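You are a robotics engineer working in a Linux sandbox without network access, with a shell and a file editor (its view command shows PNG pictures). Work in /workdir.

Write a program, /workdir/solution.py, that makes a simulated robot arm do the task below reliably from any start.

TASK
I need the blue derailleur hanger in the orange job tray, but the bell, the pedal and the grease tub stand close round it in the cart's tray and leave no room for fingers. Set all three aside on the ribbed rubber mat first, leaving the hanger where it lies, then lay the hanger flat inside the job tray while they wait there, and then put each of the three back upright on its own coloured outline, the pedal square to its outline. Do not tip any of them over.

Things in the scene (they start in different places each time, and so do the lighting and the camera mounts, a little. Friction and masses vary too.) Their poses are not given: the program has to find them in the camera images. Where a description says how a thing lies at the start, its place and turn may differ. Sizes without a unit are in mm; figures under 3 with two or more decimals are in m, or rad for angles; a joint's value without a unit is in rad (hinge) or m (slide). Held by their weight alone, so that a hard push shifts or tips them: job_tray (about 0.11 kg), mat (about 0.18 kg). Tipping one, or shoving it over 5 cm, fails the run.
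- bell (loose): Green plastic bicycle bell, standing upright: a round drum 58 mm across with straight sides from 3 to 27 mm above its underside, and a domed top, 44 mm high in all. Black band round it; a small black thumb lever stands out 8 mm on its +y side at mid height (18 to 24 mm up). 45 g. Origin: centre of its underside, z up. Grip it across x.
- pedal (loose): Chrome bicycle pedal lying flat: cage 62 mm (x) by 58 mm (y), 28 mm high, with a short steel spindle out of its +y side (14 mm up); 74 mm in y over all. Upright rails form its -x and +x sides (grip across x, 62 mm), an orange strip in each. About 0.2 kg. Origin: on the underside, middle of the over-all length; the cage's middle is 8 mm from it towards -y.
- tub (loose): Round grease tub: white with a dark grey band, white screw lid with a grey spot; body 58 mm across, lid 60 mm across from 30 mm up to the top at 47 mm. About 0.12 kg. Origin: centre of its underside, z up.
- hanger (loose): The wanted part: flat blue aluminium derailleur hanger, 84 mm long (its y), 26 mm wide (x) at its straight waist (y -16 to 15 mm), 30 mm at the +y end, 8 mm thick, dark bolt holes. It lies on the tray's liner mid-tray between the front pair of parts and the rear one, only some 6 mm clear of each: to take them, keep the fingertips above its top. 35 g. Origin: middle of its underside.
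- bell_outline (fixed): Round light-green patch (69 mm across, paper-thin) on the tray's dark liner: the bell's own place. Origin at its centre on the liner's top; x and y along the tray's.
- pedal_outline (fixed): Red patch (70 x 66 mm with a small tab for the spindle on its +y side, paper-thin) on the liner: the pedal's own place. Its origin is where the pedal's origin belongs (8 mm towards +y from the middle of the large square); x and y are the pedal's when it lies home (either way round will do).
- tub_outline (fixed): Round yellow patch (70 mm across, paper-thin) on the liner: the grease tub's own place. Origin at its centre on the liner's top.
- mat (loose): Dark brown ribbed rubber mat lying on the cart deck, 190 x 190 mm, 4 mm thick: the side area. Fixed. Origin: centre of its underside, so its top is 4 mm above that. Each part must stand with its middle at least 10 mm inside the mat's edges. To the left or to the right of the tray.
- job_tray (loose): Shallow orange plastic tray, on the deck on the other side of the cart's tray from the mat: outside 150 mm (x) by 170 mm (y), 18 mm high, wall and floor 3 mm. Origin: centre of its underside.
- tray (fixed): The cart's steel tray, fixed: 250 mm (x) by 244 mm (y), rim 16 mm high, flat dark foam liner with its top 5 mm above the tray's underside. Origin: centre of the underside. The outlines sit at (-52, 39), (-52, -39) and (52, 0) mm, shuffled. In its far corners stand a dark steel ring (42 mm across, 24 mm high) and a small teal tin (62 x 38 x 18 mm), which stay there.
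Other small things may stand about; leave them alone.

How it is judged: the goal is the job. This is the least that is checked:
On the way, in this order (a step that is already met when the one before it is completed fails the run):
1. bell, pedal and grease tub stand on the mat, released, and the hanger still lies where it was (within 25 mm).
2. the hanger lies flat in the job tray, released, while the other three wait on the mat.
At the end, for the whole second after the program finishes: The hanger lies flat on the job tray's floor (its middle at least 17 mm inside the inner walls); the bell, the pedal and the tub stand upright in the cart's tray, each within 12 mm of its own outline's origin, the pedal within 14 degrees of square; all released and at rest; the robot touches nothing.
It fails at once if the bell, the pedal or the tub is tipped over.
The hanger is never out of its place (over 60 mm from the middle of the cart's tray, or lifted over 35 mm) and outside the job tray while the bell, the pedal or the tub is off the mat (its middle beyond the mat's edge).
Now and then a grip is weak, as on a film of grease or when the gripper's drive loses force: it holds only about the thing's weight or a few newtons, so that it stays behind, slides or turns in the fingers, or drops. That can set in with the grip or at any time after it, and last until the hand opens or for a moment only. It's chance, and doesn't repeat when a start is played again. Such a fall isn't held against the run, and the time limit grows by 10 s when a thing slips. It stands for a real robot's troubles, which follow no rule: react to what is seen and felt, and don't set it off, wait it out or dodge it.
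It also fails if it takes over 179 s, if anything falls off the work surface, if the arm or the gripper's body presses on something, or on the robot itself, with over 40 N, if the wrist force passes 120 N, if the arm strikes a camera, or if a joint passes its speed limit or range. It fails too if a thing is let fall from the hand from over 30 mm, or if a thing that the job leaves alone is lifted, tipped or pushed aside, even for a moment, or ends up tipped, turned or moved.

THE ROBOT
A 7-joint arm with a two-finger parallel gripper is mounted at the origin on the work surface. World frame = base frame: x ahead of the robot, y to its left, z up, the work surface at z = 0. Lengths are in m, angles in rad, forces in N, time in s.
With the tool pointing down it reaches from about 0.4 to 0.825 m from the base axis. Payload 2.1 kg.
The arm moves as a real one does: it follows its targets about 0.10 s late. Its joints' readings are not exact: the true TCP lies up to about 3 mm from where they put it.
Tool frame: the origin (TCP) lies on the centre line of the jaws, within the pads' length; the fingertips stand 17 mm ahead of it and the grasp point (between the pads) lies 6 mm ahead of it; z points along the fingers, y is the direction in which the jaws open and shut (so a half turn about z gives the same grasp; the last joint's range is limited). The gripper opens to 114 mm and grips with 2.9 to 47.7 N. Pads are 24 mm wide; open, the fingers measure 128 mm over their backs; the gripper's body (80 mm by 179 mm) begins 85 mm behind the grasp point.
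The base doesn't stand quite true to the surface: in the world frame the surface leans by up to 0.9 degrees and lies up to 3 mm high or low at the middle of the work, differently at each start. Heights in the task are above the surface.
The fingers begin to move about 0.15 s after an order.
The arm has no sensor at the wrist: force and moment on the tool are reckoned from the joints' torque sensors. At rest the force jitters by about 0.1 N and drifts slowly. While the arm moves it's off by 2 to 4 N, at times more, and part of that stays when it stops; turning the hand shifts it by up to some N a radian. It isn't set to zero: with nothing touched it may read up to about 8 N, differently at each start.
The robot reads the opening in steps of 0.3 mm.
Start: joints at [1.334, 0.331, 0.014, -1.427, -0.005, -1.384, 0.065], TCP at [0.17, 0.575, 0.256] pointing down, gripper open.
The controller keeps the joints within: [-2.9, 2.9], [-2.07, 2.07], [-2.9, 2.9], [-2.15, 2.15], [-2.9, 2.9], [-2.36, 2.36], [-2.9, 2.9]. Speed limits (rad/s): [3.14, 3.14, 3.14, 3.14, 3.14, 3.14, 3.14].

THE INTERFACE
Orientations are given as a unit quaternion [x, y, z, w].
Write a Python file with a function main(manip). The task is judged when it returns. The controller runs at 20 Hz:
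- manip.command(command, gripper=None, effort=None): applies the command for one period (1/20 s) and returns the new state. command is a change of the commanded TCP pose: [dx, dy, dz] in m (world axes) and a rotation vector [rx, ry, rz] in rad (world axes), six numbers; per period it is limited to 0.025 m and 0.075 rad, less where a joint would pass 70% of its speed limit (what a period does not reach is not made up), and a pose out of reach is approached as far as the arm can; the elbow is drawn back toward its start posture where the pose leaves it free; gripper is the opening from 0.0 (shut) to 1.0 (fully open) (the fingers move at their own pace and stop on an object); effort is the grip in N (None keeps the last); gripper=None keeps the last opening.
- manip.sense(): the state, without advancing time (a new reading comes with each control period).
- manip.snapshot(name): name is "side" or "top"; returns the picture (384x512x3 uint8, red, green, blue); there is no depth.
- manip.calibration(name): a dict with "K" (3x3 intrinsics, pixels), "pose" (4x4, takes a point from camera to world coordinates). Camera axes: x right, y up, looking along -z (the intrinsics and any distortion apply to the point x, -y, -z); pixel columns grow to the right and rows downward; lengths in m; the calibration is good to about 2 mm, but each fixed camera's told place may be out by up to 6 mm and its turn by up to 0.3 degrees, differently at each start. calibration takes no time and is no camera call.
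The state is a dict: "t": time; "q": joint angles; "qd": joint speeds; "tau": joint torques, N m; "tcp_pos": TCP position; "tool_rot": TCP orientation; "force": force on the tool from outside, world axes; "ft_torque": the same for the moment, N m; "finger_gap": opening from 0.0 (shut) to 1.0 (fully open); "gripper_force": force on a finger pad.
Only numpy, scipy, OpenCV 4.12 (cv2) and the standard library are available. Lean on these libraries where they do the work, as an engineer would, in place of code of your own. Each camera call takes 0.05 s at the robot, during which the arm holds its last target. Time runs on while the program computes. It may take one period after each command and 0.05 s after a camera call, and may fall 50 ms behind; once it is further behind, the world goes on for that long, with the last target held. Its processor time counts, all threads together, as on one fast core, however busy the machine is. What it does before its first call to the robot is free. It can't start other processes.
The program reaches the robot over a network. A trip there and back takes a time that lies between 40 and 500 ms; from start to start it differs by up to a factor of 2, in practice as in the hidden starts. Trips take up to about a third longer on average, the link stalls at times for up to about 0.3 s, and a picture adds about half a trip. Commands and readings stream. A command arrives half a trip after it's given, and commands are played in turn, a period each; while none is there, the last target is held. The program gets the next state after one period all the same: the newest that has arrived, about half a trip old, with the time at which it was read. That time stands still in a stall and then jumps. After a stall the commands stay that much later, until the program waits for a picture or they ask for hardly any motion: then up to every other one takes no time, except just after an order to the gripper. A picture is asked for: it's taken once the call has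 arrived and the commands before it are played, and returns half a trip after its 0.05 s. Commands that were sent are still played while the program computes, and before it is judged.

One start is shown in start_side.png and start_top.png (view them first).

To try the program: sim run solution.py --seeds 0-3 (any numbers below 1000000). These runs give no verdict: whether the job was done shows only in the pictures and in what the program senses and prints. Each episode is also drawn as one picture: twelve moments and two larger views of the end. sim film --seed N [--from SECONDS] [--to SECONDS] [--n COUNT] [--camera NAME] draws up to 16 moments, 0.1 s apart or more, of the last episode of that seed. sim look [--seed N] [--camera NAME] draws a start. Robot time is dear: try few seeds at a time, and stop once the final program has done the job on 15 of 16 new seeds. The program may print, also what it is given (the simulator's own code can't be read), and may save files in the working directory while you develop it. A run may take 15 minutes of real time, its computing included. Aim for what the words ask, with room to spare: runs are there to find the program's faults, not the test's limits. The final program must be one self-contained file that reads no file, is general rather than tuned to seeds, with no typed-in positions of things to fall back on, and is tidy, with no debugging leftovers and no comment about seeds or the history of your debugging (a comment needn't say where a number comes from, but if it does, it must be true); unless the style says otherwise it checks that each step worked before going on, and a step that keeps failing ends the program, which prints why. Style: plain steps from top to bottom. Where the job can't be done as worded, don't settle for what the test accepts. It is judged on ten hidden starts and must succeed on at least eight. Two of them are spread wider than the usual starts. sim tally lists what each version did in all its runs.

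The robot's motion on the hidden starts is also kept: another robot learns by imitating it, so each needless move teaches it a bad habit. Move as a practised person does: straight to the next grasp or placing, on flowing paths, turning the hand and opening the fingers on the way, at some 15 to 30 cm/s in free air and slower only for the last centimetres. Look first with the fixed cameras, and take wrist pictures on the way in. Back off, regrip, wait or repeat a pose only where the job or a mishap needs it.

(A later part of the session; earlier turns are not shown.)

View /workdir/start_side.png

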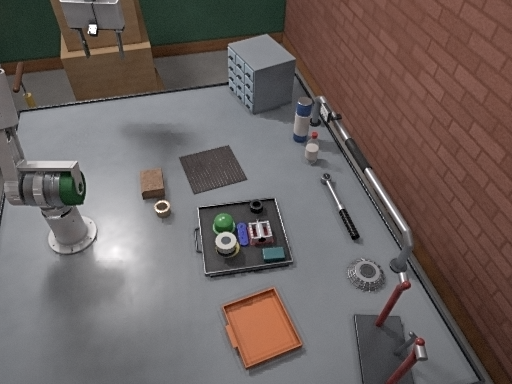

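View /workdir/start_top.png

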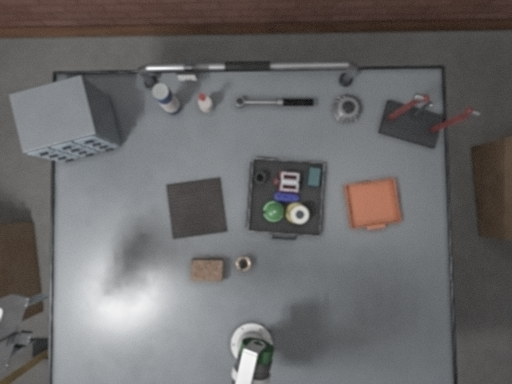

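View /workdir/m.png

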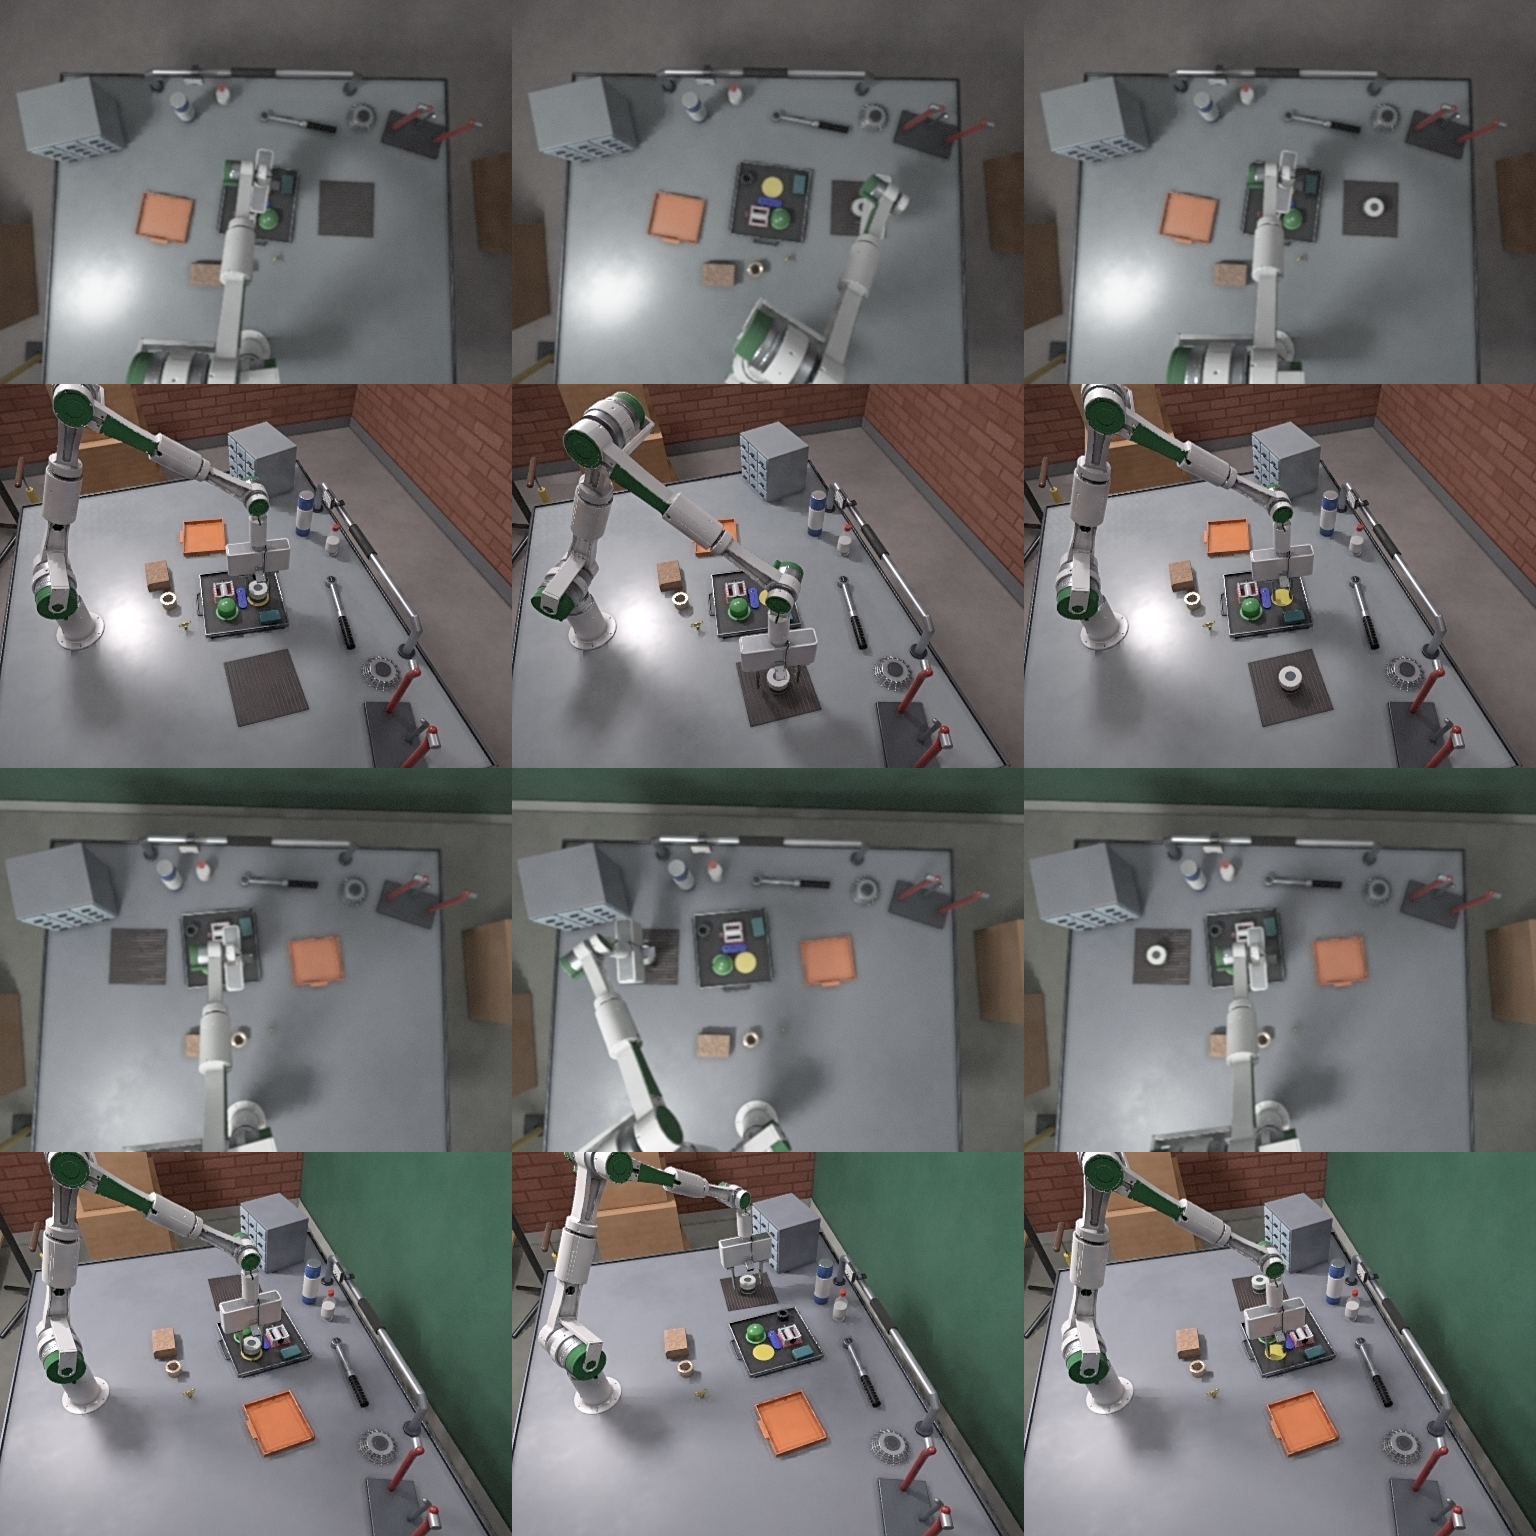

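```bash
cd /workdir; rm exp*.pkl; cat > solution.py <<'E'
"""Set bell, pedal and tub aside, lay the hanger in the job tray, put the three back.

Things are found by template matching in camera pictures warped into plan views.
Pictures are taken while the fingers open or shut; heights are found by touch.
Lengths are in m and angles in rad, except in the drawn shapes, which are in mm.
"""
from collections import deque
from dataclasses import dataclass
from itertools import product

import cv2
import numpy as np
from scipy.spatial.transform import Rotation

cv2.setNumThreads(1)

MM, DEG = 0.001, np.pi / 180
PERIOD = 0.05
TRIES = 5

FULL_OPENING = 114 * MM
FINGER_THICKNESS = 7 * MM
PAD_WIDTH = 24 * MM
TIP_AHEAD = 17 * MM         # fingertips ahead of the TCP
GRIP_FORCE = 20.0

SPEED, ACCELERATION, BRAKING = 0.28, 1.2, 0.7
CREEP_SPEED = 0.02
TURN_LEVER = 0.25           # m of path that a turn of 1 rad counts as
CORNER = 35 * MM            # how far from a corner its rounding begins
HEADROOM = 28 * MM          # travel height above whatever is on the way
HEIGHT_DOUBT = 7 * MM       # how far a surface may lie from its nominal height
TOUCH_FORCE, BUMP_FORCE = 4.0, 10.0

LINER_TOP, MAT_TOP, JOB_FLOOR = 5 * MM, 4 * MM, 3 * MM
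TRAY_SIZE, MAT_SIZE, JOB_SIZE = (250, 244), (190, 190), (150, 170)
TRAY_RIM, JOB_RIM = 16 * MM, 18 * MM


@dataclass
class Kind:
    width: float            # between the pads
    height: float
    face: float             # height of what the cameras match
    tips: float             # height of the fingertips in the grip
    discs: list             # footprint as discs (x, y, radius)


# The pedal's position is that of its cage's middle throughout.
KINDS = {
    "bell": Kind(58 * MM, 44 * MM, 22 * MM, 14 * MM, [(0, 0, 29), (0, 31, 6)]),
    "tub": Kind(60 * MM, 47 * MM, 47 * MM, 22 * MM, [(0, 0, 30)]),
    "pedal": Kind(62 * MM, 28 * MM, 28 * MM, 14 * MM,
                  [*product((-16, 16), (-14, 14), (17,)), (0, 39, 6)]),
    "hanger": Kind(26 * MM, 8 * MM, 8 * MM, 1.5 * MM, [(0, y, 15) for y in (-27, 0, 27)]),
}
PARTS = ("bell", "pedal", "tub")
ROUND = ("bell", "tub")


class Failed(Exception):
    """A step cannot be completed."""


# ---------------------------------------------------------------- geometry

def turn(yaw):
    return np.array([[np.cos(yaw), -np.sin(yaw)], [np.sin(yaw), np.cos(yaw)]])


def half_wrap(angle):
    """The same axis direction as an angle within a quarter turn of zero."""
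    return (angle + np.pi / 2) % np.pi - np.pi / 2


def fan(middle, span, step):
    """Angles about `middle`; span and step are in degrees."""
    return middle + np.arange(-span, span + 1, step) * DEG


def box(x, y, size):
    """Signed distance from the edge of a centred rectangle, negative inside."""
    return np.maximum(abs(x) - size[0] / 2, abs(y) - size[1] / 2)


@dataclass
class Pose:
    xy: np.ndarray
    yaw: float = 0.0
    score: float = 0.0      # quality of the match; 0 for a pose that no camera has seen

    def world(self, points):
        """World positions of points given in mm in this frame."""
        return self.xy + np.asarray(points) * MM @ turn(self.yaw).T

    def local(self, xy):
        """A world position in mm in this frame."""
        return (xy - self.xy) @ turn(self.yaw) / MM


@dataclass
class Goal:
    xy: np.ndarray
    yaw: float
    slack: float            # how far off the thing may end up
    yaw_slack: float = np.pi

    def met_by(self, pose):
        return (pose.score > 0 and np.linalg.norm(pose.xy - self.xy) < self.slack
                and abs(half_wrap(pose.yaw - self.yaw)) < self.yaw_slack)


# ---------------------------------------------------------------- seeing

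def darkness(r, g, b):
    return -np.log(r + g + b + 30)


def greenness(r, g, b):
    return (g - (r + b) / 2) / (g + 5)


def patch(distance, inner, outer):
    """A plain shape, and the band about its edge in which it is compared."""
    return distance < 0, (distance > -inner) & (distance < outer)


def lid(x, y):
    radius = np.hypot(x, y)
    return (radius > 12) & (radius < 30), radius < 33


def cage(x, y):
    edge = box(x, y, (62, 58))
    return (edge < 0) & (box(abs(x) - 15.5, y, (12, 44)) > 0), edge < 5


@dataclass
class Look:
    colour: callable        # (r, g, b) -> a channel in which the shape is bright
    shape: callable         # (x, y) -> (shape, region compared)
    half: int               # half the template's side, mm
    cell: int               # mm a pixel
    good: float             # least correlation that counts as found
    level: float = None     # least mean of the channel over the shape


LOOKS = {
    "tray": Look(darkness, lambda x, y: patch(box(x, y, TRAY_SIZE), 16, 16), 200, 4, 0.4),
    "mat": Look(darkness, lambda x, y: patch(box(x, y, MAT_SIZE), 14, 14), 156, 4, 0.5),
    "job tray": Look(lambda r, g, b: (r - b) / (r + 20),
                     lambda x, y: patch(box(x, y, JOB_SIZE), 30, 20), 144, 4, 0.7),
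    "bell": Look(greenness, lambda x, y: patch(np.hypot(x, y) - 29, 16, 9), 40, 2, 0.72),
    "tub": Look(lambda r, g, b: b, lid, 36, 2, 0.75),
    "pedal": Look(lambda r, g, b: g, cage, 50, 2, 0.7),
    "hanger": Look(lambda r, g, b: (b - np.maximum(r, g)) / (b + 20),
                   lambda x, y: patch(np.hypot(x, np.maximum(abs(y) - 28, 0)) - 14, 14, 8),
                   52, 2, 0.72),
    "bell outline": Look(lambda r, g, b: 2 * g - r,
                         lambda x, y: patch(np.hypot(x, y) - 34.5, 35, 6), 42, 2, 0.7),
    "tub outline": Look(lambda r, g, b: r + g - b,
                        lambda x, y: patch(np.hypot(x, y) - 35, 35, 6), 42, 2, 0.7),
    "pedal outline": Look(lambda r, g, b: 2 * r - g,
                          lambda x, y: patch(box(x, y, (70, 66)), 35, 6), 58, 2, 0.7),
}


def template(look, yaw):
    """The turned shape, blurred as the cameras blur it, and its mask."""
    side = 2 * look.half // look.cell + 1
    axis = (np.arange(3 * side) - (3 * side - 1) / 2) * look.cell / 3
    x, y = np.tensordot(turn(-yaw), np.meshgrid(axis, axis), 1)
    shape, mask = (cv2.resize(np.float32(layer), (side, side), interpolation=cv2.INTER_AREA)
                   for layer in look.shape(x, y))
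    return cv2.GaussianBlur(shape, (0, 0), 2.5 / look.cell), np.float32(mask > 0.5)


def summit(scores):
    """Where a row of scores peaks, to a fraction of a step."""
    i = scores.argmax()
    if i in (0, len(scores) - 1):
        return i
    before, best, after = scores[i - 1:i + 2]
    return i + 0.5 * (before - after) / (before - 2 * best + after)


class View:
    """One picture from a fixed camera; `shift` is added to every position read from it."""

    def __init__(self, manip, camera, shift=(0.0, 0.0)):
        calibration = manip.calibration(camera)
        self.picture = np.float32(manip.snapshot(camera))
        self.projection = (calibration["K"] @ np.diag([1, -1, -1])
                           @ np.linalg.inv(calibration["pose"])[:3])
        self.shift = np.array(shift)

    def find(self, name, near, z, reach, yaws=(0.0,)):
        """The best match at height z within `reach` of `near`, or None if it is poor."""
        look = LOOKS[name]
        step = look.cell * MM
        margin = int(reach / step) + 1
        cells = margin + look.half // look.cell
        x0, y0 = near - self.shift - cells * step
        warp = self.projection @ np.array([[step, 0, x0], [0, step, y0], [0, 0, z], [0, 0, 1]])
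        plan = cv2.warpPerspective(self.picture, warp, (2 * cells + 1,) * 2,
                                   flags=cv2.INTER_LINEAR | cv2.WARP_INVERSE_MAP)
        channel = look.colour(*cv2.split(plan))
        scores = []
        for yaw in yaws:
            shape, mask = template(look, yaw)
            score = cv2.matchTemplate(channel, shape, cv2.TM_CCOEFF_NORMED, mask=mask)
            if look.level:
                score *= cv2.matchTemplate(channel, shape / shape.sum(), cv2.TM_CCORR) > look.level
            scores.append(np.where(abs(score) <= 1, score, 0))
        scores = np.array(scores)
        k, row, column = np.unravel_index(scores.argmax(), scores.shape)
        if scores.max() < look.good:
            return None
        cell = np.array([summit(scores[k, row]), summit(scores[k, :, column])])
        yaw = np.interp(summit(scores.max(axis=(1, 2))), range(len(yaws)), yaws)
        return Pose(near + (cell - margin) * step, yaw, scores.max())


def best_of(name, *poses):
    found = [pose for pose in poses if pose]
    if not found:
        raise Failed(f"cannot see the {name}")
    return max(found, key=lambda pose: pose.score)


class Scene:
    """Where everything is, from a first look with both cameras and later ones from the top."""

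    def __init__(self, manip):
        self.manip = manip
        top, side = View(manip, "top"), View(manip, "side")
        ahead = np.array([0.6, 0.0])    # the middle of the arm's reach
        bell = best_of("bell", top.find("bell", ahead, LINER_TOP + KINDS["bell"].face, 0.3))
        tray = best_of("tray", top.find("tray", bell.xy, LINER_TOP, 0.09, fan(0, 42, 6)))
        tray = best_of("tray", top.find("tray", tray.xy, LINER_TOP, 0.012, fan(tray.yaw, 6, 2)))
        self.things = {}
        for name, kind in KINDS.items():
            yaws = [tray.yaw] if name in ROUND else fan(tray.yaw, 20, 4)
            self.things[name] = best_of(
                name, top.find(name, tray.xy, LINER_TOP + kind.face, 0.085, yaws))

        # Each camera is a little off, so take a position between the two. Flat tops match best.
        gaps = []
        for name in ("tub", "pedal"):
            pose = self.things[name]
            other = side.find(name, pose.xy, LINER_TOP + KINDS[name].face, 0.025, [pose.yaw])
            if other:
                gaps.append(other.xy - pose.xy)
        gap = np.mean(gaps, axis=0) if gaps else np.zeros(2)
        self.shift = gap * (0.5, 0.35)  # the side camera judges y at a slant
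        top.shift, side.shift = self.shift, self.shift - gap
        for pose in (tray, *self.things.values()):
            pose.xy = pose.xy + self.shift

        self.tray = tray
        self.job_tray = self.find_beside("job tray", 0.012, (top, side), (1, -1))
        self.mat_side = -np.sign(tray.local(self.job_tray.xy)[1])
        self.mat = self.find_beside("mat", MAT_TOP, (top, side), (self.mat_side,))
        self.view = top

    def find_beside(self, name, z, views, sides):
        """Find a flat thing to the left (1) or right (-1) of the tray."""
        def matches(view):
            return [view.find(name, self.tray.world((0, 320 * side)), z, 0.16, fan(0, 42, 6))
                    for side in sides]
        found = matches(views[0])
        if not any(pose and pose.score > 0.8 for pose in found):
            found += matches(views[1])
        return best_of(name, *found)

    def floor(self, xy):
        """Nominal height of the surface under a thing."""
        for pose, size, z in ((self.tray, TRAY_SIZE, LINER_TOP), (self.mat, MAT_SIZE, MAT_TOP),
                              (self.job_tray, JOB_SIZE, JOB_FLOOR)):
            if box(*pose.local(xy), size) < 15:
                return z
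        return 0.0

    def spot(self, name, reach, span):
        """Look for a thing in the latest picture, about where it should be."""
        pose = self.things[name]
        yaws = [pose.yaw] if name in ROUND else fan(pose.yaw, span, 5)
        found = self.view.find(name, pose.xy, self.floor(pose.xy) + KINDS[name].face, reach, yaws)
        if found:
            self.things[name] = found
        return found

    def look(self, hand_xy):
        """Take a picture and refresh the things that the hand doesn't hide."""
        self.view = View(self.manip, "top", self.shift)
        for name, pose in self.things.items():
            if np.linalg.norm(pose.xy - hand_xy) > 0.16:
                self.spot(name, 0.025, 15)

    def obstacles(self, but=None):
        """All that stands up from the deck, as rows of (x, y, radius, top)."""
        rows = []
        for name, pose in self.things.items():
            if name != but:
                top = self.floor(pose.xy) + KINDS[name].height
                rows += [(*pose.world((x, y)), r * MM, top) for x, y, r in KINDS[name].discs]
        for pose, size, top in ((self.tray, TRAY_SIZE, TRAY_RIM),
                                (self.job_tray, JOB_SIZE, JOB_RIM)):
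            rim = [p for u in np.linspace(-1, 1, 40) for p in ((u, 1), (u, -1), (1, u), (-1, u))]
            rows += [(*xy, 2 * MM, top) for xy in pose.world(np.multiply(rim, size) / 2)]
        for side in (1, -1):    # the tray's far corners, which hold the ring and the tin
            corner = np.subtract(np.divide(TRAY_SIZE, 2), 40) * (1, side)
            rows.append((*self.tray.world(corner), 42 * MM, LINER_TOP + 24 * MM))
        return np.array(rows)

    def travel_height(self, start, end, radius, but=None):
        """The height at which something of this radius passes over all between two places."""
        discs = self.obstacles(but)
        in_way = clearances(np.linspace(start, end, 60), discs) < radius
        return discs[in_way, 3].max(initial=JOB_RIM) + HEADROOM

    def grasp(self, name):
        """The hand's pose and opening that leave the fingers most room round a thing."""
        pose, kind = self.things[name], KINDS[name]
        discs = self.obstacles(but=name)
        discs = discs[discs[:, 3] > self.floor(pose.xy) + kind.tips - 4 * MM]
        swings = (0, 15, -15, 30, -30, 45, -45, 60, -60, 90) if name in ROUND else (0,)
        slides = (0, 10, -10, 20, -20) if name == "hanger" else (0,)
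        options = []
        for swing, slide, room in product(swings, slides, np.array([18, 14, 10, 7]) * MM):
            hand = Pose(pose.world((0, slide)), pose.yaw + swing * DEG)
            inner = kind.width / 2 + room
            fingers = product(np.outer((1, -1), (inner, inner + FINGER_THICKNESS)).flat,
                              np.linspace(-PAD_WIDTH / 2, PAD_WIDTH / 2, 5))
            free = clearances(hand.world(np.array(list(fingers)) / MM), discs).min()
            merit = min(room, free + 3 * MM) - (0.1 * abs(swing) + 0.2 * abs(slide)) * MM
            options.append((merit, hand, 2 * inner))
        return max(options, key=lambda option: option[0])[1:]


def clearances(points, discs):
    """For each disc, the distance from its edge to the nearest of the points."""
    return np.linalg.norm(points[:, None] - discs[:, :2], axis=2).min(axis=0) - discs[:, 2]


# ---------------------------------------------------------------- moving

def flowing_path(corners, end_speed):
    """Targets, one a period, along a line through `corners` with its bends rounded."""
    corners = np.array(corners)
    corners = corners[np.r_[True, np.linalg.norm(np.diff(corners, axis=0), axis=1) > 0.1 * MM]]
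    if len(corners) < 2:
        return corners
    points = [corners[0]]
    u = np.linspace(0, 1, 30)[:, None]
    for before, corner, after in zip(corners, corners[1:], corners[2:]):
        legs = np.array([before - corner, after - corner])
        lengths = np.linalg.norm(legs, axis=1, keepdims=True)
        upright = abs(legs[:, 2:3]) > 0.99 * lengths
        legs *= np.minimum(CORNER / lengths, np.where(upright, 0.7, 0.45))
        points.extend(corner + (1 - u) ** 2 * legs[0] + u ** 2 * legs[1])
    points = np.array([*points, corners[-1]])

    def resample(at, known, values):
        return np.column_stack([np.interp(at, known, column) for column in values.T])

    along = np.r_[0, np.cumsum(np.linalg.norm(np.diff(points, axis=0), axis=1))]
    s = np.linspace(0, along[-1], max(int(along[-1] / (2 * MM)), 4))
    points = resample(s, along, points)
    bend = np.linalg.norm(np.gradient(np.gradient(points, s, axis=0), s, axis=0), axis=1)
    square = np.minimum(SPEED ** 2, 1.5 * ACCELERATION / (bend + 1e-9))
    square[0], square[-1] = 0, end_speed ** 2
    gain, loss = 2 * ACCELERATION * s, 2 * BRAKING * s
    square = np.minimum.accumulate(square - gain) + gain
    square = np.minimum.accumulate((square + loss)[::-1])[::-1] - loss
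    speed = np.sqrt(np.maximum(square, 0))
    times = np.r_[0, np.cumsum(2 * np.diff(s) / (speed[1:] + speed[:-1]))]
    return resample(np.linspace(0, times[-1], int(times[-1] / PERIOD) + 2)[1:], times, points)


class Arm:
    """The downward-pointing hand. Its target is (x, y, fingertip height, yaw of the jaws)."""

    def __init__(self, manip):
        self.manip = manip
        self.state = manip.command(np.zeros(6), 1.0, GRIP_FORCE)
        self.pushes = deque([self.state["force"][2]], maxlen=12)
        self.opening = FULL_OPENING
        self.load_width = None
        self.take_bearings()

    def take_bearings(self):
        """Take the pose read at rest as the current target."""
        self.state = self.manip.sense()
        self.rotation = Rotation.from_quat(self.state["tool_rot"])
        jaws = self.rotation.apply((0, 1, 0))
        self.target = np.r_[self.position, np.arctan2(jaws[1], jaws[0])]

    @property
    def position(self):
        return self.state["tcp_pos"] - (0, 0, TIP_AHEAD)

    @property
    def gap(self):
        return self.state["finger_gap"] * FULL_OPENING

    @property
    def push(self):
        """How much harder the hand is pushed up than in the last half second."""
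        return self.state["force"][2] - np.median(self.pushes)

    @property
    def lost_load(self):
        return self.load_width is not None and self.gap < self.load_width - 7 * MM

    def step(self, target=None):
        """Command one period. Returns whether a fresh reading came with it."""
        target = self.target if target is None else np.array(target)
        rotation = Rotation.from_euler("xz", (np.pi, target[3] + np.pi / 2))
        change = np.r_[(target - self.target)[:3], (rotation * self.rotation.inv()).as_rotvec()]
        read_at = self.state["t"]
        self.state = self.manip.command(change, min(self.opening / FULL_OPENING, 1.0))
        self.target, self.rotation = target, rotation
        fresh = self.state["t"] > read_at
        if fresh:
            self.pushes.append(self.state["force"][2])
        return fresh

    def wait(self, until, seconds):
        """Hold still until the condition is met; False if the readings show it isn't in time."""
        readings = 0
        while not until():
            if readings * PERIOD > seconds:
                return False
            readings += self.step()
        return True

    def jaw_yaw(self, xy, yaw):
        """Of the two yaws that give the same grasp, the one within the last joint's range."""
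        middle = np.arctan2(xy[1], xy[0]) - 25 * DEG
        return middle + half_wrap(yaw - middle)

    def travel(self, xy, z, yaw, height, opening=None, end_speed=0.0):
        """Up, across at `height` and down in one sweep. Returns "there", "bumped" or "lost"."""
        x0, y0, z0, yaw0 = self.target
        scale = np.array([1, 1, 1, TURN_LEVER])
        corners = [self.target, (x0, y0, max(z0, height), yaw0),
                   (*xy, max(z, height), yaw), (*xy, z, yaw)]
        for target in flowing_path(corners * scale, end_speed) / scale:
            stride = target - self.target
            if opening and np.linalg.norm(target[:2] - (x0, y0)) > CORNER:
                self.opening = opening
            self.step(target)
            if self.lost_load:
                self.lost_at = self.position[:2]
                for share in (0.75, 0.5, 0.25):
                    self.step(self.target + share * np.r_[stride[:2], max(stride[2], 0), stride[3]])
                return "lost"
            if stride[2] < 0 and target[2] < height - 10 * MM and self.push > BUMP_FORCE:
                return "bumped"
        return "there"

    def touch_down(self, lowest):
        """Creep down until something is felt, or to `lowest`. Returns whether it was."""
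        fresh = True
        while self.push < TOUCH_FORCE:
            if self.target[2] <= lowest:
                return self.wait(lambda: self.push > TOUCH_FORCE, 0.15)
            fresh = self.step(self.target - (0, 0, fresh * CREEP_SPEED * PERIOD, 0))
        return True

    def order_fingers(self, opening, z=None):
        """Start the fingers, and with `z` take back a target that has run into a surface."""
        self.opening = opening
        self.load_width = None
        self.step(None if z is None else np.r_[self.target[:2], z, self.target[3]])

    def grips(self, width):
        """Wait for the fingers to shut; whether they hold a thing of this width firmly."""
        def firm():
            return self.state["gripper_force"] > 0.7 * GRIP_FORCE and self.gap < width + 10 * MM
        self.wait(lambda: firm() or self.gap < width - 7 * MM, 0.9)
        if firm() and self.gap > width - 7 * MM:
            self.load_width = min(self.gap, width)
        return self.load_width is not None


# ---------------------------------------------------------------- the job

class Job:
    def __init__(self, manip):
        self.arm = Arm(manip)
        self.scene = Scene(manip)
        self.arm.take_bearings()
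        self.goals = {}             # where each thing moved so far belongs now
        self.levels = {}            # felt height under a part, less the nominal one
        self.aim = np.zeros(2)      # the arm's position less the cameras' for the same spot

    def go(self, xy, z, yaw, load=None, opening=None, end_speed=0.0):
        """Move the hand; `z` is the height of the load's underside, or else of the fingertips."""
        arm = self.arm
        radius = 46 * MM if load else max(arm.opening, opening or 0) / 2 + 14 * MM
        height = self.scene.travel_height(arm.target[:2] - self.aim, xy, radius, but=load)
        tips = KINDS[load].tips if load else 0.0
        return arm.travel(xy + self.aim, z + tips, arm.jaw_yaw(xy, yaw), height + tips,
                          opening, end_speed)

    def look(self):
        """Take a picture. A part first seen where the jaws centred it also corrects the aim."""
        unseen = {name: pose for name, pose in self.scene.things.items() if not pose.score}
        self.scene.look(self.arm.target[:2])
        for name, left in unseen.items():
            across = left.local(self.scene.things[name].xy)[0]
            if name in self.levels and abs(across) < 10:
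                self.aim -= 0.7 * across * MM * turn(left.yaw)[:, 0]

    def step_aside(self, xy, distance):
        """Take the hand out of the top camera's view of a place, and look."""
        tray = self.scene.tray
        offset = tray.local(xy)[1]
        side = -np.sign(offset) if abs(offset) > 60 else self.scene.mat_side
        self.go(tray.world((-30, offset + side * distance)), 0.1, tray.yaw)
        self.look()

    def search(self, name):
        """Find a thing that may not be where it was left."""
        for distance, reach in ((240, 0.09), (380, 0.16)):
            self.step_aside(self.scene.things[name].xy, distance)
            if self.scene.things[name].score or self.scene.spot(name, reach, 90):
                return
        raise Failed(f"cannot find the {name} upright")

    def open_hand(self, opening, z=None):
        """Let go, and take a picture while the fingers open."""
        clear = min(self.arm.gap + 6 * MM, opening - 2 * MM)
        self.arm.order_fingers(opening, z)
        self.look()
        if not self.arm.wait(lambda: self.arm.gap > clear, 2.0):
            raise Failed("the fingers do not open")

    def doubt(self, name, xy=None):
        """Mark a thing as one that has to be seen again."""
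        pose = self.scene.things[name]
        self.scene.things[name] = Pose(pose.xy if xy is None else xy, pose.yaw)
        self.levels.pop(name, None)

    def pick(self, name):
        """Grip a thing, once all that was moved before is seen in its place. None if it fails."""
        arm, scene, kind = self.arm, self.scene, KINDS[name]
        hand, opening = scene.grasp(name)
        floor = scene.floor(hand.xy) + self.levels.get(name, 0.0)
        if name == "hanger":    # too thin to grip at a nominal height: feel for its floor
            result = self.go(hand.xy, floor + HEIGHT_DOUBT, hand.yaw, None, opening, CREEP_SPEED)
            felt = result == "bumped" or arm.touch_down(floor - 2 * HEIGHT_DOUBT)
            arm.order_fingers(0.0, arm.position[2] + kind.tips if felt else None)
        elif self.go(hand.xy, floor + kind.tips, hand.yaw, None, opening) == "there":
            arm.order_fingers(0.0)
        else:
            print(f"a finger met something on the way down to the {name}")
            self.doubt(name)
            return None
        self.look()
        if self.astray():
            self.open_hand(opening)
            self.check()
            return None
        if arm.grips(kind.width):
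            return hand
        if abs(arm.gap - kind.width) < 7 * MM:
            print(f"the grip on the {name} is weak")
            self.open_hand(opening)
            arm.order_fingers(0.0)
            if arm.grips(kind.width):
                return hand
        print(f"no hold on the {name}")
        self.open_hand(opening)
        self.doubt(name)
        return None

    def place(self, name, hand, goal):
        """Carry the held thing to its goal and set it down. False if it is lost on the way."""
        arm, scene, kind = self.arm, self.scene, KINDS[name]
        xy = Pose(goal.xy, goal.yaw).world(scene.things[name].local(hand.xy))
        floor = scene.floor(goal.xy)
        opening = kind.width + 36 * MM
        result = self.go(xy, floor + HEIGHT_DOUBT, goal.yaw, name, end_speed=CREEP_SPEED)
        if result == "lost":
            print(f"the {name} slipped from the fingers")
            self.doubt(name, arm.lost_at - self.aim)
            arm.opening, arm.load_width = opening, None
            return False
        felt = result == "bumped" or arm.touch_down(floor + kind.tips - HEIGHT_DOUBT - 2 * MM)
        level = arm.position[2] - kind.tips - floor
        scene.things[name] = Pose(goal.xy, goal.yaw)
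        self.levels.pop(name, None)
        if name in PARTS and felt and abs(level) < HEIGHT_DOUBT:
            self.levels[name] = level
        self.open_hand(opening, arm.position[2] + 0.5 * MM if felt else None)
        return True

    def move(self, name, goal):
        """Bring a thing to its goal; the next picture that shows it there confirms the step."""
        self.goals.pop(name, None)
        for _ in range(TRIES):
            if not self.scene.things[name].score:
                self.search(name)
            if goal.met_by(self.scene.things[name]):
                break
            hand = self.pick(name)
            if hand and self.place(name, hand, goal):
                break
        else:
            raise Failed(f"the {name} could not be moved in {TRIES} tries")
        self.goals[name] = goal

    def astray(self):
        """The things moved so far that have not been seen at their goals."""
        return [name for name, goal in self.goals.items()
                if not goal.met_by(self.scene.things[name])]

    def check(self):
        """See that all moved so far is in its place, and put right what is not."""
        for _ in range(TRIES):
            if not self.astray():
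                return
            name = self.astray()[0]
            if not self.scene.things[name].score:
                self.search(name)
            if name in self.astray():
                print(f"the {name} is not in its place")
                self.move(name, self.goals[name])
        if self.astray():
            raise Failed(f"the {self.astray()[0]} does not stay in its place")

    def mat_goals(self):
        """Places on the mat, in the parts' pattern but wider; the part nearest the mat first."""
        scene = self.scene
        starts = {name: scene.tray.local(scene.things[name].xy) for name in PARTS}
        rear = max(PARTS, key=lambda name: starts[name][0])
        right, left = sorted(set(PARTS) - {rear}, key=lambda name: starts[name][1])
        slots = {left: (-50, 45), rear: (50, 0), right: (-50, -45)}
        order = (left, rear, right) if scene.mat_side > 0 else (right, rear, left)
        return {name: Goal(scene.mat.world(slots[name]), scene.mat.yaw, 18 * MM) for name in order}

    def home_goals(self):
        """The outlines, as seen in the emptied tray."""
        scene, tray = self.scene, self.scene.tray

        def outlines():
            return {name: scene.view.find(f"{name} outline", tray.xy, LINER_TOP, 0.07, [tray.yaw])
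                    for name in PARTS}

        found = outlines()
        if not all(found.values()):
            self.step_aside(tray.xy, 300)
            found = outlines()
        goals = {}
        for name, outline in found.items():
            x, y = tray.local(best_of(f"{name}'s outline", outline).xy)
            spread = 1.5 * np.sign(y) * (x < 0)     # room for lever and spindle in the front pair
            goals[name] = Goal(tray.world((x, y + spread)), tray.yaw, 7 * MM,
                               np.pi if name in ROUND else 8 * DEG)
        return goals


def main(manip):
    try:
        job = Job(manip)

        aside = job.mat_goals()
        for name, goal in aside.items():
            job.move(name, goal)

        job_tray = job.scene.job_tray
        job.move("hanger", Goal(job_tray.xy, job_tray.yaw, 24 * MM))

        homes = job.home_goals()
        for name in reversed(aside):
            job.move(name, homes[name])

        job.check()
        print("done: the hanger is in the job tray and the three parts are on their outlines")
    except Failed as reason:
        print(f"stopped: {reason}")
E
cat > harness_tail.py <<'E'

_main = main
def main(manip):
    import pickle, traceback
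    log, pics, ev = [], [], []
    class M:
        def command(s, c, g=None, e=None):
            c, g, e = INJECT(c, g, e, log, J)
            st = manip.command(c, g, e); log.append(dict(st, c=np.array(c), g=g, tgt=J[0].target.copy() if J and hasattr(J[0],'target') else None)); return st
        def sense(s): return manip.sense()
        def calibration(s, n): return manip.calibration(n)
        def snapshot(s, n):
            p = manip.snapshot(n); pics.append((n, manip.sense()['t'], p)); return p
    J = []; JJ=[]
    ai = Arm.__init__
    def init(s, m): J.append(s); ai(s, m)
    Arm.__init__ = init
    lk = Job.look
    def look(s):
        old = dict(s.scene.things); lk(s); JJ[:] = [s]
        t = f"  t={s.arm.state['t']:.1f} z={s.arm.position[2]*1e3:.1f} aim={np.round(s.aim*1e3,1)} "
        for n, p in s.scene.things.items():
            if p is not old[n]: t += f" {n}{'' if old[n].score else '*'}:{p.score:.2f}{np.round((p.xy-old[n].xy)*1e3,1)}" + ('' if n in ROUND else f"{(p.yaw-old[n].yaw)/DEG:.0f}d")
        ev.append(t)
        if VERBOSE: print(t)
    Job.look = look
    try: _main(M())
    except Exception: print(traceback.format_exc())
    t_end = manip.sense()['t']
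    cal = {n: manip.calibration(n) for n in ('top', 'side')}
    key = int(abs(cal['top']['pose'][0][3]) * 1e6)
    info = {}
    if JJ:
        s = JJ[0]; info = dict(things={n:(p.xy,p.yaw) for n,p in s.scene.things.items()}, tray=(s.scene.tray.xy,s.scene.tray.yaw), shift=s.scene.shift, goals={n:(g.xy,g.yaw) for n,g in s.goals.items()})
        print(key, 'aim', np.round(s.aim*1e3,1), {n: np.round((s.scene.things[n].xy-g.xy)*1e3,1).tolist() for n,g in s.goals.items()}, 'pedal yaw %.1f'%((s.scene.things['pedal'].yaw-s.scene.tray.yaw)/DEG))
    pics.append(('side', t_end, manip.snapshot('side')))
    pickle.dump(dict(log=log, pics=pics, cal=cal, ev=ev, info=info), open(f'runs/{key}.pkl', 'wb'))
VERBOSE = True
def INJECT(c, g, e, log, J): return c, g, e
E
mkdir -p runs; cat solution.py harness_tail.py > dev.py; sim run dev.py --seeds 0-1
```

```text
seed 0: ran (40.66 s, 0.3 s of it while the program computed)
  peaks (forces smoothed over 0.04 s; joint_speed as a share of its limit): {'wrist_N': 24.64, 'joint_speed': 0.31}
  printed:
      t=3.7 z=26.0 aim=[0. 0.] 
      t=6.5 z=17.8 aim=[0. 0.]  tub:0.94[-0.1  0. ] pedal:0.90[-0.1 -0.2]-0d hanger:0.88[0.5 0.8]1d
      t=8.8 z=34.8 aim=[ 1. -0.]  bell*:0.91[-1.4 -1.6]
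      t=11.7 z=26.0 aim=[ 1. -0.]  pedal:0.90[-0. -0.]-0d hanger:0.85[-1.4 -0.5]1d
      t=13.9 z=27.4 aim=[ 1.6 -0.1]  bell:0.91[0.  0.1] tub*:0.90[-0.9  0.3]
      t=16.6 z=18.0 aim=[ 1.6 -0.1]  hanger:0.86[ 2.  -1.9]-6d
      t=19.1 z=8.2 aim=[ 2.  -0.1]  bell:0.92[-0.1  0. ] tub:0.92[0.1 0.2] pedal*:0.89[-0.5  1.3]0d
      t=21.6 z=10.8 aim=[ 2.  -0.1]  bell:0.92[0.2 0.4] tub:0.95[ 0.3 -0.3] pedal:0.91[ 0.  -0.3]0d
      t=24.7 z=26.5 aim=[ 2.  -0.1]  hanger*:0.96[4.  0.9]2d
      t=27.3 z=23.2 aim=[ 2.  -0.1]  bell:0.92[-0.2 -0.3] tub:0.92[-0.3  0.1] hanger:0.97[-0.   0.1]-0d
      t=29.6 z=32.9 aim=[0.5 0.1]  pedal*:0.89[ 1.9 -2. ]-1d hanger:0.97[0.1 0. ]0d
      t=32.4 z=31.0 aim=[0.5 0.1]  bell:0.91[ 0.2 -0.2] hanger:0.97[-0.   0.1]-0d
      t=34.8 z=26.1 aim=[-0.1  0.2]  tub*:0.92[ 0.8 -1.1] pedal:0.90[-0.  -0.1]0d hanger:0.97[ 0. -0.]0d
      t=37.5 z=24.0 aim=[-0.1  0.2]  hanger:0.97[-0. -0.]-0d
      t=39.1 z=103.0 aim=[-0.4  0.2]  bell*:0.91[0.5 0.9] tub:0.93[0.  0.1] pedal:0.90[-0.   0.2]-0d hanger:0.97[0. 0.]0d
    done: the hanger is in the job tray and the three parts are on their outlines
    447366 aim [-0.4  0.2] {'hanger': [4.1, 1.0], 'pedal': [1.8, -1.9], 'tub': [0.8, -1.0], 'bell': [0.5, 0.9]} pedal yaw -0.5
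seed 1: ran (38.3 s, 0.28 s of it while the program computed)
  peaks (forces smoothed over 0.04 s; joint_speed as a share of its limit): {'wrist_N': 36.23, 'joint_speed': 0.3}
  printed:
      t=3.3 z=27.6 aim=[0. 0.] 
      t=6.0 z=20.3 aim=[0. 0.]  tub:0.92[-0.1  0.2] pedal:0.92[-0.1  0.5]0d hanger:0.90[ 0.6 -1.8]-1d
      t=8.3 z=28.3 aim=[-0.5  0. ]  bell*:0.84[ 0.8 -1.6]
      t=11.0 z=21.3 aim=[-0.5  0. ]  tub:0.90[0.2 0.2] hanger:0.85[-5.4 -3. ]3d
      t=13.1 z=37.8 aim=[ 0.4 -0. ]  bell:0.85[-0.1  0.4] pedal*:0.90[-1.3 -3.3]-1d
      t=15.7 z=29.2 aim=[ 0.4 -0. ]  hanger:0.85[0.4 5. ]2d
      t=18.3 z=5.3 aim=[-0.  0.]  bell:0.85[-0.1 -0.1] tub*:0.97[ 0.7 -2.5] pedal:0.91[0. 0.]-0d
      t=21.2 z=6.1 aim=[-0.  0.]  bell:0.85[-0. -0.] tub:0.98[-0.  -0.1] pedal:0.91[0.  0.1]-0d
      t=24.2 z=37.9 aim=[-0.  0.]  hanger*:0.96[-2.3  0.6]-1d
      t=26.3 z=32.6 aim=[-0.  0.]  bell:0.84[ 0.1 -0.1] pedal:0.91[-0. -0.]-0d hanger:0.96[-0.1 -0. ]-0d
      t=28.2 z=29.8 aim=[1.4 0.2]  tub*:0.95[-2.4  2.2] hanger:0.97[0.1 0.2]0d
      t=30.8 z=25.0 aim=[1.4 0.2]  bell:0.85[-0.   0.1] hanger:0.96[-0.2 -0.1]-0d
      t=33.0 z=29.9 aim=[2.5 0.3]  tub:0.96[ 0. -0.] pedal*:0.91[-2.1  4.8]0d hanger:0.97[0.2 0.2]0d
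      t=35.2 z=66.5 aim=[2.5 0.3]  hanger:0.96[-0.1 -0.2]0d
      t=36.7 z=94.8 aim=[2.5 0.3]  bell*:0.86[3.5 1.9] pedal:0.93[ 0.1 -0.2]-0d hanger:0.96[0.1 0.1]-0d
    done: the hanger is in the job tray and the three parts are on their outlines
    460973 aim [2.5 0.3] {'hanger': [-2.3, 0.8], 'tub': [-2.3, 2.2], 'pedal': [-1.9, 4.6], 'bell': [3.5, 1.9]} pedal yaw -0.3
seed 0 drawn, picture: /workdir/pics/film_30_0.png
seed 1 drawn, picture: /workdir/pics/film_30_1.png
2 run
```

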